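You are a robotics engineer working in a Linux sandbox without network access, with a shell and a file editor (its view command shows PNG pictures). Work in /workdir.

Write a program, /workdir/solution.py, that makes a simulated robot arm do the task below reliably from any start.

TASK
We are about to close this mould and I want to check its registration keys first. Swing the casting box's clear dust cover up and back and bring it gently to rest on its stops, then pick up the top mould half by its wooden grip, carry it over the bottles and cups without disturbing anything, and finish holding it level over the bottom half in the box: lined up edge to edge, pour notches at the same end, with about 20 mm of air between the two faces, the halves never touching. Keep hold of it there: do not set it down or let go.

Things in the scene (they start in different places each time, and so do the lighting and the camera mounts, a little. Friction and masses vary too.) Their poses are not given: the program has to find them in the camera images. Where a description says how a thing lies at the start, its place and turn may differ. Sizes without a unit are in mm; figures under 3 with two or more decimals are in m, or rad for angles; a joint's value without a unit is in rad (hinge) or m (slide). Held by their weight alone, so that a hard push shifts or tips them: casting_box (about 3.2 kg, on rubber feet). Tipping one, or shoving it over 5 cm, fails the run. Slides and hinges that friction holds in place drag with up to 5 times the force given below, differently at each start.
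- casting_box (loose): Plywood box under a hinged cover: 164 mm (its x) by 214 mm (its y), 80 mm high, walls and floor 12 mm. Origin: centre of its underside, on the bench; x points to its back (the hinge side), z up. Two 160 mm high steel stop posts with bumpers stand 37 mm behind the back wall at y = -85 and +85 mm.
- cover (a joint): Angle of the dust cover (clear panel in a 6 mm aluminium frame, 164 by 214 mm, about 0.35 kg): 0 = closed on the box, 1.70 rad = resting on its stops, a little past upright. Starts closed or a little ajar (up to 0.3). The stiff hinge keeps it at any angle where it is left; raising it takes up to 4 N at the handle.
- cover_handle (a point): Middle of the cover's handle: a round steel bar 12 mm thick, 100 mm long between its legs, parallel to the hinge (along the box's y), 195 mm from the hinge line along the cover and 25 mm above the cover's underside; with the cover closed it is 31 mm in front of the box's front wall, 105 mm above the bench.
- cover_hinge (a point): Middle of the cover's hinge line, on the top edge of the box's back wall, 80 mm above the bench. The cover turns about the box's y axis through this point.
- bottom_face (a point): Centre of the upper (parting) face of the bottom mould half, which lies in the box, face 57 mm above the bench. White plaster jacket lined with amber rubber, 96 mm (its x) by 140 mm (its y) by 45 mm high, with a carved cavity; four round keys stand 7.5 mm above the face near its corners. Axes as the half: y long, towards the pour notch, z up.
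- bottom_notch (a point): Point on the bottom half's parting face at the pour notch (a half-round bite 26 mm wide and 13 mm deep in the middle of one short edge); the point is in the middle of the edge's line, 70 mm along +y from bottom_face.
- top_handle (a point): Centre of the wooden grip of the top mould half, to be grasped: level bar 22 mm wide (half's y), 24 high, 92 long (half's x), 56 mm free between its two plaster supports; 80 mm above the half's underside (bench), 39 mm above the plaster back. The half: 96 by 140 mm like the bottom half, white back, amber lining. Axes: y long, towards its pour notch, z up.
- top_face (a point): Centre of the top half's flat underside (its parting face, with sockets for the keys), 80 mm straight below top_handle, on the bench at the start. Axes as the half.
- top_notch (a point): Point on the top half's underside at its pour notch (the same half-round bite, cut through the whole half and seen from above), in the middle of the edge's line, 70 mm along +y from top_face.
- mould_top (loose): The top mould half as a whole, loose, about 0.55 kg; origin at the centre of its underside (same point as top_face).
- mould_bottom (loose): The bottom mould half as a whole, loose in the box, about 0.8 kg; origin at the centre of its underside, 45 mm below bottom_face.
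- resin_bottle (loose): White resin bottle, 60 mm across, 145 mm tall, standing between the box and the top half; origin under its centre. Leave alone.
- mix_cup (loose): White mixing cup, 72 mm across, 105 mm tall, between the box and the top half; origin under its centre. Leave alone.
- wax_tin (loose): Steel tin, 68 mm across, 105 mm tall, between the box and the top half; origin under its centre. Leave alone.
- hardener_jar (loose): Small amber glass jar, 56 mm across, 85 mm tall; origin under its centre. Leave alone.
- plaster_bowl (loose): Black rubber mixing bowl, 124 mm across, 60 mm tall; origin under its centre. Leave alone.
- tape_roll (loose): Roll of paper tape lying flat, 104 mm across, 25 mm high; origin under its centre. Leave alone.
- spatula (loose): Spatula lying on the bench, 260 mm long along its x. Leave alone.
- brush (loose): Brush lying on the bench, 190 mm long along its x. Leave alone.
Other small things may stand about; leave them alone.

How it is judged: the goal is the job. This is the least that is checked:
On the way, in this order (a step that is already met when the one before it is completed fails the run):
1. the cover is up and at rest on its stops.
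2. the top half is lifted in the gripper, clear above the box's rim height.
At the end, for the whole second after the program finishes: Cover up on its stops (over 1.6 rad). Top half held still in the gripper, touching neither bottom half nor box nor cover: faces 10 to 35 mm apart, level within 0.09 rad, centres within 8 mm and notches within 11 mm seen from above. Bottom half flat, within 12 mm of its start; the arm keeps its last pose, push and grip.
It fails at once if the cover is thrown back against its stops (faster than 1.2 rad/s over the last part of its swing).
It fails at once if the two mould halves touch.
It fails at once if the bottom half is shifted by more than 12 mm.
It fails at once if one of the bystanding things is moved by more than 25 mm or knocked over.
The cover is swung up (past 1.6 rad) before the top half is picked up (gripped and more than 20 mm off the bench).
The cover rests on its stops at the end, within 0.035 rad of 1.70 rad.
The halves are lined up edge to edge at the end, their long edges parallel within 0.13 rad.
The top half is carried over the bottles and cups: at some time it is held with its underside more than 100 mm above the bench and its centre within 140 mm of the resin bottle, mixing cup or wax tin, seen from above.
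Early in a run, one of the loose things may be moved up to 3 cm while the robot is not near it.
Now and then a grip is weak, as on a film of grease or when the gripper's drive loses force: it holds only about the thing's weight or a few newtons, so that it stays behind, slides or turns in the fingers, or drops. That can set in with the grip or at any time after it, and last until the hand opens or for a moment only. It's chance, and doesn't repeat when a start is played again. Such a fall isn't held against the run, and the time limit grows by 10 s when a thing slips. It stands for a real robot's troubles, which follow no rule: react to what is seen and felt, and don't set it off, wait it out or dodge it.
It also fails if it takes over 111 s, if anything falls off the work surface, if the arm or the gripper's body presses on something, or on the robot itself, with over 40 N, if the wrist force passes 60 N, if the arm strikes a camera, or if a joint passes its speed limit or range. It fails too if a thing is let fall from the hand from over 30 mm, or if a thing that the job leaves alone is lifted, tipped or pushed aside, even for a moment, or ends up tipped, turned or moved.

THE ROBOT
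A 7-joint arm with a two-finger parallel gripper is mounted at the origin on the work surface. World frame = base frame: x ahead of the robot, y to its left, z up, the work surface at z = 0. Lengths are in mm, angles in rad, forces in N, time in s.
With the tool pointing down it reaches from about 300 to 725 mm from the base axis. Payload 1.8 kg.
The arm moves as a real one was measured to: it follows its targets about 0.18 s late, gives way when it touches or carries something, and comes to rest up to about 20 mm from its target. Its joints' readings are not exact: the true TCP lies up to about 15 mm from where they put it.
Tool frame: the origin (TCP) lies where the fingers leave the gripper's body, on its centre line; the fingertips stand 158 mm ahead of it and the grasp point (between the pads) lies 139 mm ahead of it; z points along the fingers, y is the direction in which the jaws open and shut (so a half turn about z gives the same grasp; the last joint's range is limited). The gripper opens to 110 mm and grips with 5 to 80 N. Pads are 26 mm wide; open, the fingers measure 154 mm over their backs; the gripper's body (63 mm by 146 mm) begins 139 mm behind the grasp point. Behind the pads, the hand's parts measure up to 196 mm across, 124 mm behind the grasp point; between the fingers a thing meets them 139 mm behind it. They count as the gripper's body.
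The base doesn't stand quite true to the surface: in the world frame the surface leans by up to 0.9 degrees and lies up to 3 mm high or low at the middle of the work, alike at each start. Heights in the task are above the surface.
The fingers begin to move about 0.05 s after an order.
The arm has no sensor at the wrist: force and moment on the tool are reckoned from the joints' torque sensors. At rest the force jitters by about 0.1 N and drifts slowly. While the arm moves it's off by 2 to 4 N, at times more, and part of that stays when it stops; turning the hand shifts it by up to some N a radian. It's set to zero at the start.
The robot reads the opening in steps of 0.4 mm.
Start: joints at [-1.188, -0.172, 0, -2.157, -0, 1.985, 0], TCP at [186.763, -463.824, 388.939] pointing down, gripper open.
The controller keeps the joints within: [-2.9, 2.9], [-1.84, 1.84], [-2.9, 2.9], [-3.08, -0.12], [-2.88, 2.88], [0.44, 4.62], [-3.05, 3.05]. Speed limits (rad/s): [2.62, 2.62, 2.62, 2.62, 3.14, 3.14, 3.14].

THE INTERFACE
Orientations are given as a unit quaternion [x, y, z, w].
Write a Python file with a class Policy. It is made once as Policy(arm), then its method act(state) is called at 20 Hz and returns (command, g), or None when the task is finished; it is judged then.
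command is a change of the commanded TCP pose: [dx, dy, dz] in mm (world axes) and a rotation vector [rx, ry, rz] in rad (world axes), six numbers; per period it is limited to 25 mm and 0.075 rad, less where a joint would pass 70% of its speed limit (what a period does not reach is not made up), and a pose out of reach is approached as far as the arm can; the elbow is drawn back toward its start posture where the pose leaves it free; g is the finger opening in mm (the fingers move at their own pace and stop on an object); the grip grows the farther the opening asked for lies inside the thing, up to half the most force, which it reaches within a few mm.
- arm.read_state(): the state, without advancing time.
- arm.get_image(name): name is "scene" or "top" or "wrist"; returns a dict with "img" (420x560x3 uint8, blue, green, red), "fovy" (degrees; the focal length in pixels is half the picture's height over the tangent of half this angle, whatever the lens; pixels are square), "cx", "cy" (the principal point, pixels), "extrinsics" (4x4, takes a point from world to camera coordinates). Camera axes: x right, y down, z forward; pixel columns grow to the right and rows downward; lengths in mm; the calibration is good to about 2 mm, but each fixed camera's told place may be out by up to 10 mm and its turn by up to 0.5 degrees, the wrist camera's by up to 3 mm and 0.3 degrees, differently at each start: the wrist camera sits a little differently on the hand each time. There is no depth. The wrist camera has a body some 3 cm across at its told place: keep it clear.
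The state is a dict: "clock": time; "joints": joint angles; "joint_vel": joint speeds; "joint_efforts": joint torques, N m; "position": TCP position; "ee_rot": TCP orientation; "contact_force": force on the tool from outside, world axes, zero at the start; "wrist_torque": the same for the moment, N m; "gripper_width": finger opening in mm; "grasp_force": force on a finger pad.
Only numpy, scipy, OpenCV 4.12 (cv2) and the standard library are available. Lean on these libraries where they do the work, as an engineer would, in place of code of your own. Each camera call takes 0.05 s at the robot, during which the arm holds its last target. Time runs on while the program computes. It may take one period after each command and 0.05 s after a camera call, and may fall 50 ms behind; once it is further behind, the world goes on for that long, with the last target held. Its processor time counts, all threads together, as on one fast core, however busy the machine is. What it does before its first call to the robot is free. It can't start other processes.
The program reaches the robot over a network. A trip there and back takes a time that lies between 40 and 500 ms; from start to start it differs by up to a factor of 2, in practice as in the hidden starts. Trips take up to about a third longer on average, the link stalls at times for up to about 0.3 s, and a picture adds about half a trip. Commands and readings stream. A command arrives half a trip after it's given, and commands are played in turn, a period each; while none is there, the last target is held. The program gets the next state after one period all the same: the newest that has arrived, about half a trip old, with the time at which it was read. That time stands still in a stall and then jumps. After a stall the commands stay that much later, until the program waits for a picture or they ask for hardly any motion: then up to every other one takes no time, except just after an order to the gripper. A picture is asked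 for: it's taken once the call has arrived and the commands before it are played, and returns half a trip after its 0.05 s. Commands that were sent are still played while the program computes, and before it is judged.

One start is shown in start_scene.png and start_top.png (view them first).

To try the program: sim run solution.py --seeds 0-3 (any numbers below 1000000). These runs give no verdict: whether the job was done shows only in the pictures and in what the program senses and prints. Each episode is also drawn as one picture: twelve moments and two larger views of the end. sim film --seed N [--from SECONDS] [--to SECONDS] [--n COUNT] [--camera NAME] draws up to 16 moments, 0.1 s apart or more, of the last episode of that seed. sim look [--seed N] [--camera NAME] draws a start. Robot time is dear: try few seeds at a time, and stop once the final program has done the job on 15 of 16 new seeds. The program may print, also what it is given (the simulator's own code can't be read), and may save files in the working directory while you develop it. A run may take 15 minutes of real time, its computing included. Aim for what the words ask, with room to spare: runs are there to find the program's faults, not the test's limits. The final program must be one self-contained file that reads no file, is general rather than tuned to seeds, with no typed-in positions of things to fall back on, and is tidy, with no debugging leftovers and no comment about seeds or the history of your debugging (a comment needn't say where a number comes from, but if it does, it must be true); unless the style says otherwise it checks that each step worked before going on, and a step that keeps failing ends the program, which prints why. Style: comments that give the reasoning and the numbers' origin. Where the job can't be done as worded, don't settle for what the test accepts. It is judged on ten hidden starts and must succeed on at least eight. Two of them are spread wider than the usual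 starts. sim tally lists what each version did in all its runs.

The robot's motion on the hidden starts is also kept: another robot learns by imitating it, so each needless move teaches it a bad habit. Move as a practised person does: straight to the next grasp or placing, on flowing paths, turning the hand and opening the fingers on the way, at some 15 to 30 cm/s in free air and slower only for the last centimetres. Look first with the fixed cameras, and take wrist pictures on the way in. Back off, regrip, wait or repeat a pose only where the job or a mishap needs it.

View /workdir/start_scene.png

View /workdir/start_top.png

```bash
cd /workdir; ls -la; sim --help; sim run --help; sim look --help; sim film --help; nproc; python3 -c "import numpy,scipy,cv2;print(numpy.__version__,scipy.__version__,cv2.__version__)"; pip list 2>/dev/null
```

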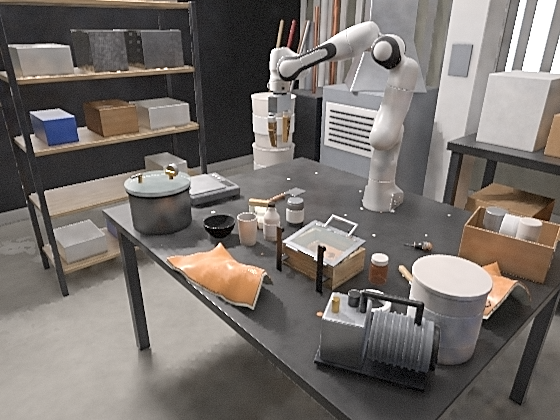

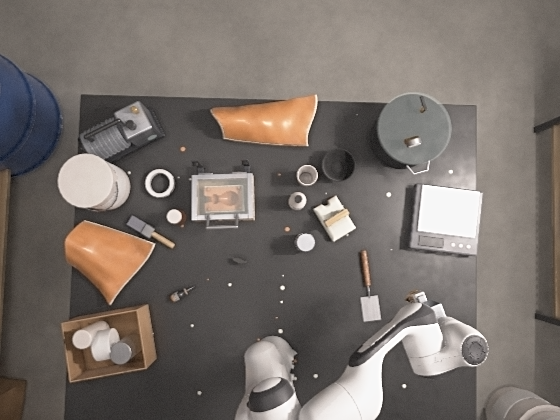

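```text
total 712
drwxr-xr-x  3 agent agent   4096 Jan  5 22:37 .
drwxr-xr-x 23 root  root    4096 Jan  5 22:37 ..
drwxr-xr-x  2 agent agent   4096 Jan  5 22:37 pics
-rw-r--r--  1 agent agent 390361 Jan  1  1970 start_scene.png
-rw-r--r--  1 agent agent 321083 Jan  1  1970 start_top.png
usage: sim [-h] {run,look,film,tally} ...

positional arguments:
  {run,look,film,tally}

options:
  -h, --help            show this help message and exit
usage: sim run [-h] [--seeds SEEDS] [--film] program

positional arguments:
  program

options:
  -h, --help     show this help message and exit
  --seeds SEEDS
  --film
usage: sim look [-h] [--seed SEED] [--camera CAMERA]

options:
  -h, --help       show this help message and exit
  --seed SEED
  --camera CAMERA
usage: sim film [-h] [--seed SEED] [--from START] [--to STOP] [--n N]
                [--camera CAMERA]

options:
  -h, --help       show this help message and exit
  --seed SEED
  --from START
  --to STOP
  --n N
  --camera CAMERA
4
2.3.5 1.16.1 4.12.0
```

```bash
cd /workdir; for s in 0 1 2 3 4 5 6 7; do sim look --seed $s --camera top; done; sim look --seed 0 --camera wrist; sim look --seed 0; ls pics; sim tally
```

```text
picture: /workdir/pics/look_1.png
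picture: /workdir/pics/look_2.png
picture: /workdir/pics/look_3.png
picture: /workdir/pics/look_4.png
picture: /workdir/pics/look_5.png
picture: /workdir/pics/look_6.png
picture: /workdir/pics/look_7.png
picture: /workdir/pics/look_8.png
picture: /workdir/pics/look_9.png
picture: /workdir/pics/look_10.png
look_1.png
look_10.png
look_2.png
look_3.png
look_4.png
look_5.png
look_6.png
look_7.png
look_8.png
look_9.png
no runs yet
```

```bash
cd /workdir; python3 -c "
import cv2,numpy as np
im=[cv2.imread(f'pics/look_{i}.png') for i in range(1,11)]
print([i.shape for i in im])
c=[cv2.resize(i[120:330,120:420],None,fx=2.2,fy=2.2,interpolation=cv2.INTER_CUBIC) for i in im[:8]]
c.append(c[0]*0)
cv2.imwrite('m.png',np.vstack([np.hstack(c[i:i+3]) for i in (0,3,6)]))
cv2.imwrite('m2.png',np.hstack(im[8:]))"
```

View /workdir/m.png

View /workdir/m2.png

```text
[(420, 560, 3), (420, 560, 3), (420, 560, 3), (420, 560, 3), (420, 560, 3), (420, 560, 3), (420, 560, 3), (420, 560, 3), (420, 560, 3), (420, 560, 3)]
```

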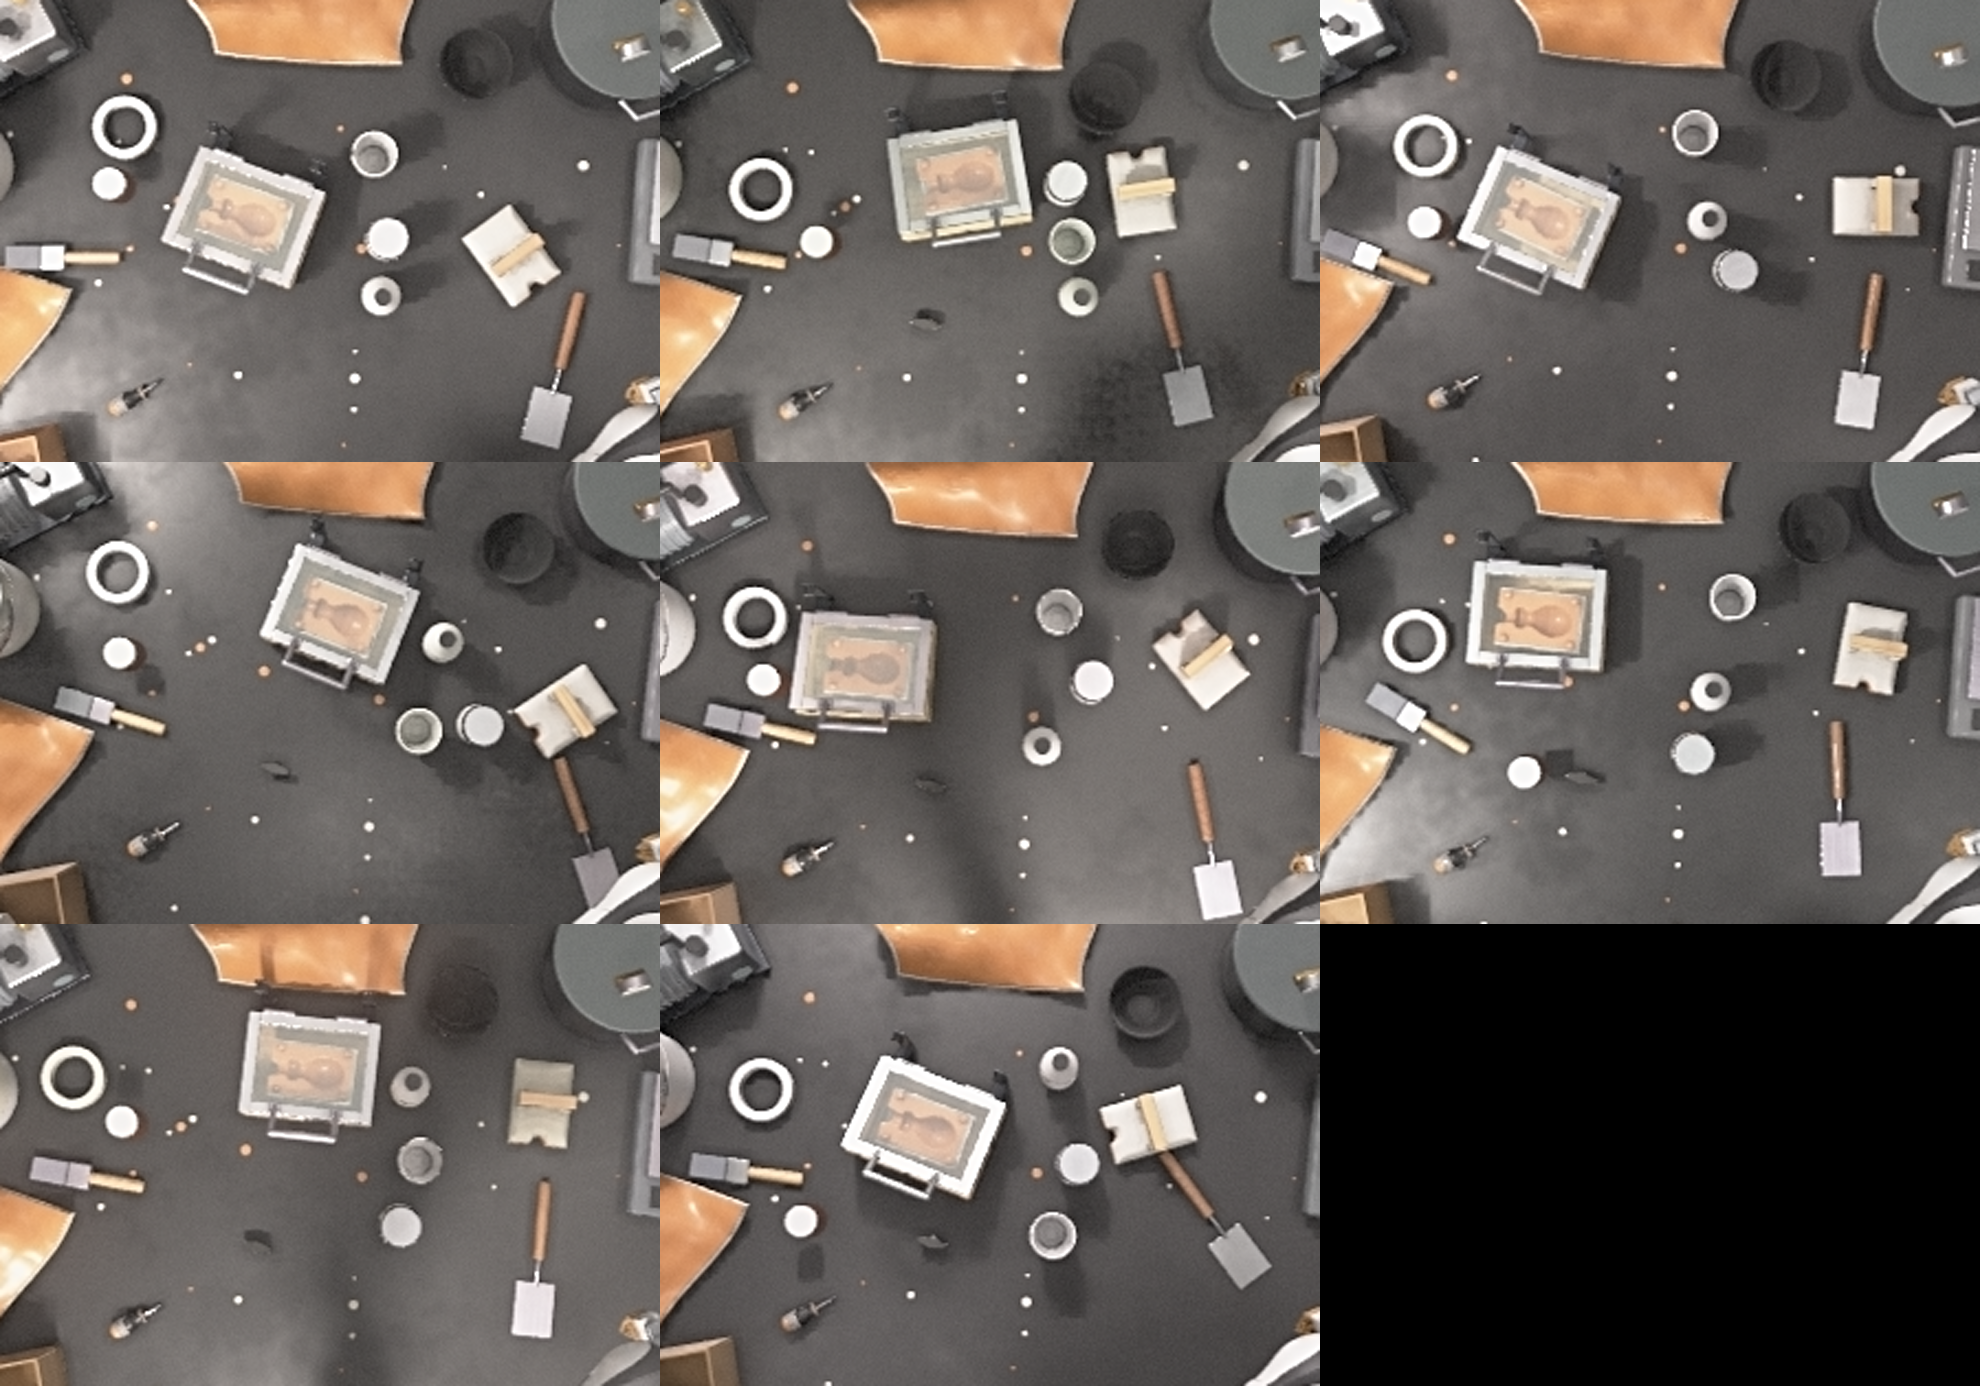

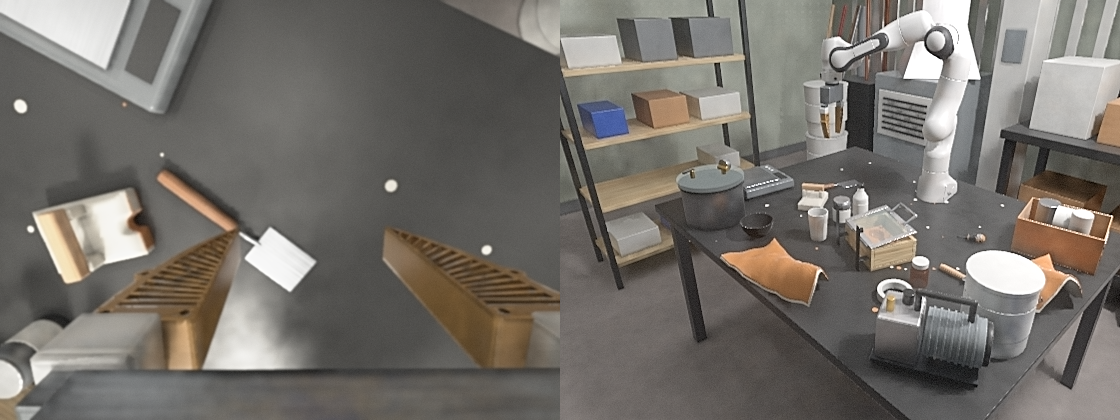

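```bash
cd /workdir; mkdir -p data; cat > probe0.py <<'E'
import numpy as np, pickle, os
class Policy:
    def __init__(s,arm): s.arm=arm
    def act(s,st):
        d={n:s.arm.get_image(n) for n in ('top','scene','wrist')}
        d['st']=st
        print(st); print(s.arm.read_state()['clock'])
        n=len([f for f in os.listdir('data') if f.startswith('start')])
        import hashlib
        h=hashlib.md5(d['top']['extrinsics'].tobytes()).hexdigest()[:6]
        print(h)
        pickle.dump(d,open(f'data/start_{h}.pkl','wb'))
        return None
E
time sim run probe0.py --seeds 0-3; ls data pics
```

```text
seed 0: ran (2.36 s)
  peaks (forces smoothed over 0.04 s; joint_speed as a share of its limit): {'wrist_N': 0.05, 'joint_speed': 0.0}
  printed:
    {'clock': 0.0, 'joints': array([-1.18800257e+00, -1.61411736e-01,  5.24821362e-06, -2.15629117e+00,
            4.01515410e-06,  1.98545014e+00,  4.91774443e-06]), 'joint_vel': array([-0.00200121, -0.00110179, -0.00177874, -0.0004778 ,  0.00089448,
            0.00283378, -0.00033136]), 'joint_efforts': array([  0.35618491, -28.68447088,   0.24863626,  26.001428  ,
             0.77388979,   2.8564846 ,  -0.03265105]), 'position': array([ 187.04879238, -464.52913535,  384.01136292]), 'ee_rot': array([ 0.82869828, -0.55967574, -0.00390627, -0.00263984]), 'contact_force': array([0., 0., 0.]), 'wrist_torque': array([-0.00440378, -0.00284853, -0.00662398]), 'grasp_force': 0.0, 'gripper_width': 110.376}
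    0.925
    3fe0e1
seed 1: ran (2.37 s)
  peaks (forces smoothed over 0.04 s; joint_speed as a share of its limit): {'wrist_N': 0.05, 'joint_speed': 0.0}
  printed:
    {'clock': 0.0, 'joints': array([-1.18799945e+00, -1.61408880e-01,  9.02199872e-07, -2.15629428e+00,
            4.89548200e-06,  1.98545839e+00, -1.24193018e-06]), 'joint_vel': array([-0.00170447, -0.00034816,  0.00209288,  0.00127773,  0.00114921,
            0.00129344,  0.00025002]), 'joint_efforts': array([  0.35848827, -28.66733176,   0.25687566,  26.02183022,
             0.7891571 ,   2.86306722,  -0.0329194 ]), 'position': array([ 187.04865361, -464.53013164,  384.00918492]), 'ee_rot': array([ 0.82869958, -0.55967382, -0.0039049 , -0.00263984]), 'contact_force': array([0., 0., 0.]), 'wrist_torque': array([ 0.00653661, -0.01495546,  0.00442472]), 'grasp_force': 0.0, 'gripper_width': 110.376}
    0.9083
    3e8f50
seed 2: ran (2.55 s)
  peaks (forces smoothed over 0.04 s; joint_speed as a share of its limit): {'wrist_N': 0.05, 'joint_speed': 0.0}
  printed:
    {'clock': 0.0, 'joints': array([-1.18799526e+00, -1.61408773e-01,  2.90650399e-06, -2.15629146e+00,
            1.50497830e-06,  1.98546089e+00,  8.34924280e-07]), 'joint_vel': array([ 0.00129306,  0.00046149,  0.00111799, -0.00195721,  0.0008987 ,
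            0.00025801, -0.00037726]), 'joint_efforts': array([  0.35587572, -28.68306353,   0.23125988,  26.00124106,
             0.77858523,   2.8576478 ,  -0.05118973]), 'position': array([ 187.05156804, -464.53031046,  384.01066873]), 'ee_rot': array([ 0.82870112, -0.55967156, -0.00390371, -0.00263695]), 'contact_force': array([0., 0., 0.]), 'wrist_torque': array([ 0.00164622,  0.00858845, -0.00467759]), 'grasp_force': 0.0, 'gripper_width': 110.376}
    1.125
    e00ac9
seed 3: ran (2.5 s)
  peaks (forces smoothed over 0.04 s; joint_speed as a share of its limit): {'wrist_N': 0.05, 'joint_speed': 0.0}
  printed:
    {'clock': 0.0, 'joints': array([-1.18799828e+00, -1.61409334e-01, -2.06078351e-07, -2.15629182e+00,
            9.08974569e-06,  1.98545674e+00,  1.81759511e-06]), 'joint_vel': array([ 2.33804704e-04,  8.61996687e-04, -4.98588901e-04, -1.48472988e-03,
           -8.44477911e-05, -1.48162200e-03, -6.41898053e-04]), 'joint_efforts': array([  0.3732764 , -28.67574453,   0.24020803,  25.9855887 ,
             0.77813965,   2.86759578,  -0.02934239]), 'position': array([ 187.04934757, -464.53021476,  384.01042598]), 'ee_rot': array([ 0.82869827, -0.55967577, -0.00390325, -0.00264114]), 'contact_force': array([0., 0., 0.]), 'wrist_torque': array([-0.0043504 , -0.00604784, -0.00924819]), 'grasp_force': 0.0, 'gripper_width': 110.376}
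    1.0667
    ee3e2f
4 run
data:
start_3e8f50.pkl
start_3fe0e1.pkl
start_e00ac9.pkl
start_ee3e2f.pkl

pics:
look_1.png
look_10.png
look_2.png
look_3.png
look_4.png
look_5.png
look_6.png
look_7.png
look_8.png
look_9.png

real	0m4.496s
user	0m0.027s
sys	0m0.000s
```

```bash
cd /workdir; cat > a.py <<'E'
import pickle,glob,numpy as np,cv2
from scipy.spatial.transform import Rotation as R
np.set_printoptions(precision=4,suppress=True)
for f in sorted(glob.glob('data/start*')):
    d=pickle.load(open(f,'rb')); st=d['st']
    for n in ('top','scene','wrist'):
        c=d[n]; T=np.linalg.inv(c['extrinsics']); print(n,list(c.keys()),c['fovy'],c['cx'],c['cy'],T[:3,3],T[:3,2])
    H=np.eye(4);H[:3,:3]=R.from_quat(st['ee_rot']).as_matrix();H[:3,3]=st['position']
    print(np.linalg.inv(H)@T)
print(H)
def fk(q):
    dh=[(0,333,0),(0,0,-np.pi/2),(0,316,np.pi/2),(82.5,0,np.pi/2),(-82.5,384,-np.pi/2),(0,0,np.pi/2),(88,0,np.pi/2)]
    T=np.eye(4)
    for (a,d,al),t in zip(dh,q):
        c,s,ca,sa=np.cos(t),np.sin(t),np.cos(al),np.sin(al)
        T=T@np.array([[c,-s,0,a],[s*ca,c*ca,-sa,-d*sa],[s*sa,c*sa,ca,d*ca],[0,0,0,1]])
    return T
print(np.linalg.inv(fk(st['joints']))@H)
cv2.imwrite('m.png',np.hstack([cv2.resize(d['wrist']['img'],None,fx=2,fy=2,interpolation=cv2.INTER_CUBIC),cv2.resize(d['scene']['img'][10:178,220:340],None,fx=5,fy=5,interpolation=cv2.INTER_CUBIC)]))
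E
python3 a.py
```

View /workdir/m.png

```text
top ['img', 'fovy', 'cx', 'cy', 'extrinsics'] 49.14885801201798 281.175874140693 211.66289998872995 [ 440.6581  -14.0357 1726.7552] [ 0.0551  0.004  -0.9985]
scene ['img', 'fovy', 'cx', 'cy', 'extrinsics'] 53.61815921845445 283.66900546362046 209.05569430827748 [1459.385   944.6843  726.6316] [-0.6329 -0.6461 -0.4266]
wrist ['img', 'fovy', 'cx', 'cy', 'extrinsics'] 69.61452511246148 281.7690286787781 210.90206192231858 [ 235.6727 -524.5218  445.8667] [-0.0866  0.2145 -0.9729]
[[  0.0007  -0.975   -0.2222  73.2251]
 [  1.       0.0007   0.0002 -22.6972]
 [ -0.0001  -0.2222   0.975  -62.5504]
 [  0.       0.       0.       1.    ]]
top ['img', 'fovy', 'cx', 'cy', 'extrinsics'] 49.14885801201798 281.175874140693 211.66289998872995 [ 462.8491  -26.1283 1708.5542] [ 0.0478 -0.0019 -0.9989]
scene ['img', 'fovy', 'cx', 'cy', 'extrinsics'] 53.61815921845445 283.66900546362046 209.05569430827748 [1455.4748  964.9534  768.8869] [-0.6224 -0.6496 -0.4367]
wrist ['img', 'fovy', 'cx', 'cy', 'extrinsics'] 69.61452511246148 281.7690286787781 210.90206192231858 [ 235.6699 -524.5226  445.8652] [-0.0866  0.2145 -0.9729]
[[  0.0008  -0.975   -0.2222  73.2256]
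 [  1.       0.0007   0.0002 -22.694 ]
 [ -0.0001  -0.2222   0.975  -62.547 ]
 [  0.       0.       0.       1.    ]]
top ['img', 'fovy', 'cx', 'cy', 'extrinsics'] 49.14885801201798 281.175874140693 211.66289998872995 [ 455.7346    1.0121 1736.3071] [ 0.0548 -0.0171 -0.9984]
scene ['img', 'fovy', 'cx', 'cy', 'extrinsics'] 53.61815921845445 283.66900546362046 209.05569430827748 [1473.235   974.3229  750.425 ] [-0.6169 -0.6585 -0.431 ]
wrist ['img', 'fovy', 'cx', 'cy', 'extrinsics'] 69.61452511246148 281.7690286787781 210.90206192231858 [ 235.6752 -524.5174  445.868 ] [-0.0866  0.2145 -0.9729]
[[  0.0007  -0.975   -0.2222  73.2212]
 [  1.       0.0007   0.0002 -22.6979]
 [ -0.0001  -0.2222   0.975  -62.55  ]
 [  0.       0.       0.       1.    ]]
top ['img', 'fovy', 'cx', 'cy', 'extrinsics'] 49.14885801201798 281.175874140693 211.66289998872995 [ 468.2985  -15.5371 1736.2003] [ 0.0302  0.0036 -0.9995]
scene ['img', 'fovy', 'cx', 'cy', 'extrinsics'] 53.61815921845445 283.66900546362046 209.05569430827748 [1473.7831  959.7864  751.9898] [-0.6196 -0.6563 -0.4306]
wrist ['img', 'fovy', 'cx', 'cy', 'extrinsics'] 69.61452511246148 281.7690286787781 210.90206192231858 [ 235.6717 -524.5217  445.8661] [-0.0866  0.2145 -0.9729]
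[[  0.0008  -0.975   -0.2222  73.2243]
 [  1.       0.0007   0.0002 -22.6962]
 [ -0.0001  -0.2222   0.975  -62.5485]
 [  0.       0.       0.       1.    ]]
[[   0.3735   -0.9276   -0.0035  187.0493]
 [  -0.9276   -0.3735    0.0087 -464.5302]
 [  -0.0094   -0.       -1.      384.0104]
 [   0.        0.        0.        1.    ]]
[[  1.    0.    0.    0. ]
 [ -0.    1.   -0.   -0. ]
 [ -0.    0.    1.  190.5]
 [  0.    0.    0.    1. ]]
```

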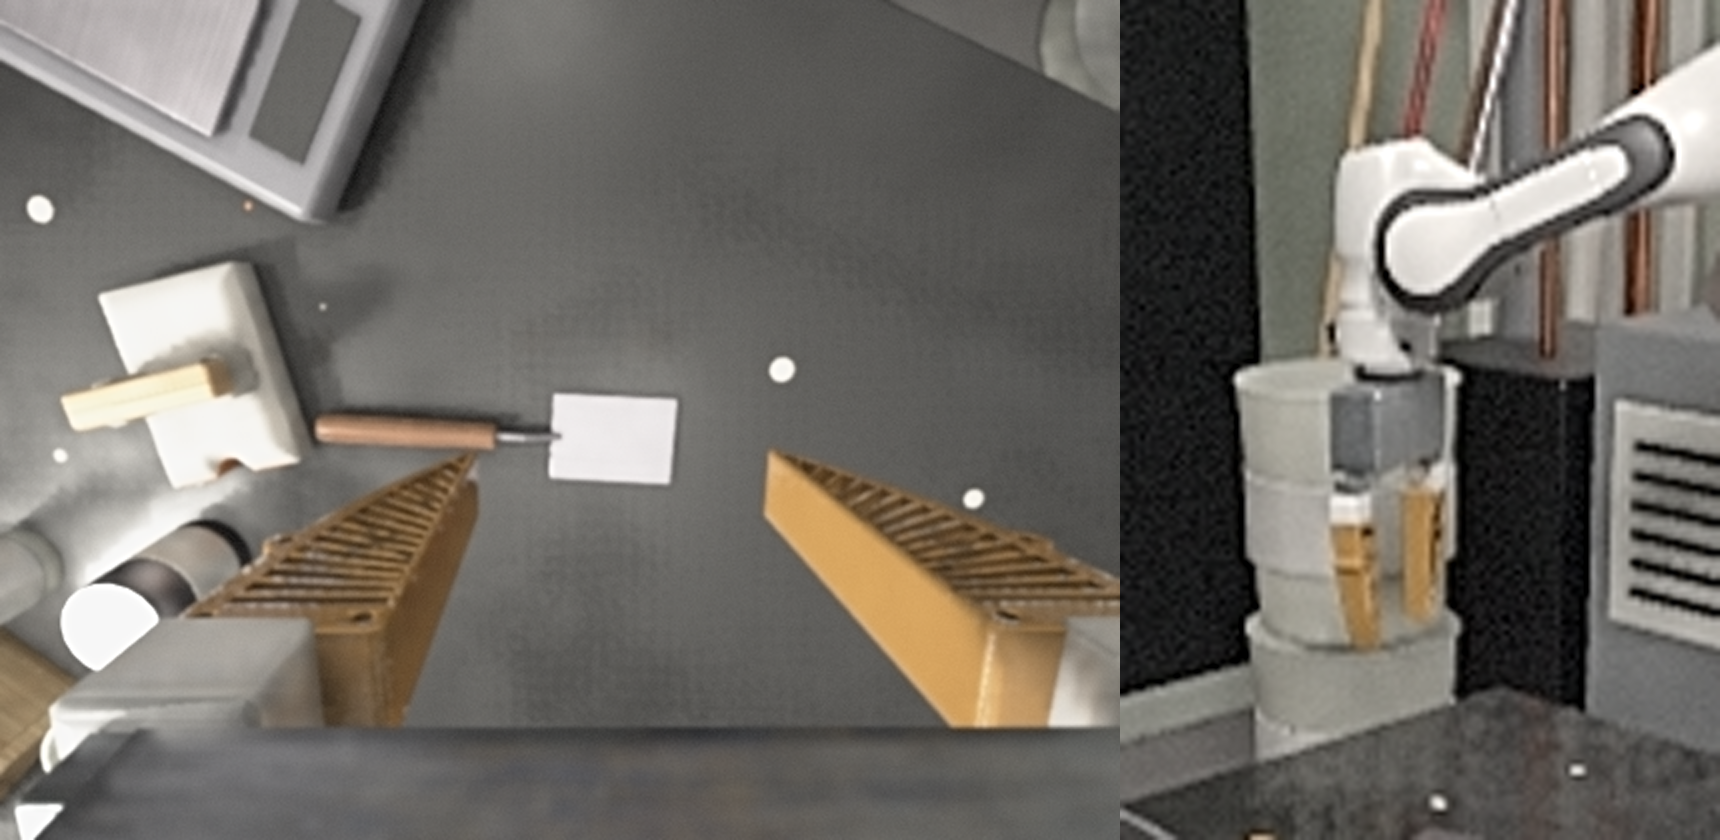

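```bash
cd /workdir; mkdir -p looks; for s in $(seq 0 59); do p=$(sim look --seed $s --camera top | awk '{print $2}'); cp $p looks/top_$s.png; done; python3 -c "
import cv2,numpy as np
im=[cv2.imread(f'looks/top_{i}.png') for i in range(8,56)]
c=[cv2.resize(i[130:300,140:410],None,fx=1.2,fy=1.2,interpolation=cv2.INTER_CUBIC) for i in im]
cv2.imwrite('m.png',np.vstack([np.hstack(c[i:i+6]) for i in range(0,48,6)]))"
```

View /workdir/m.png

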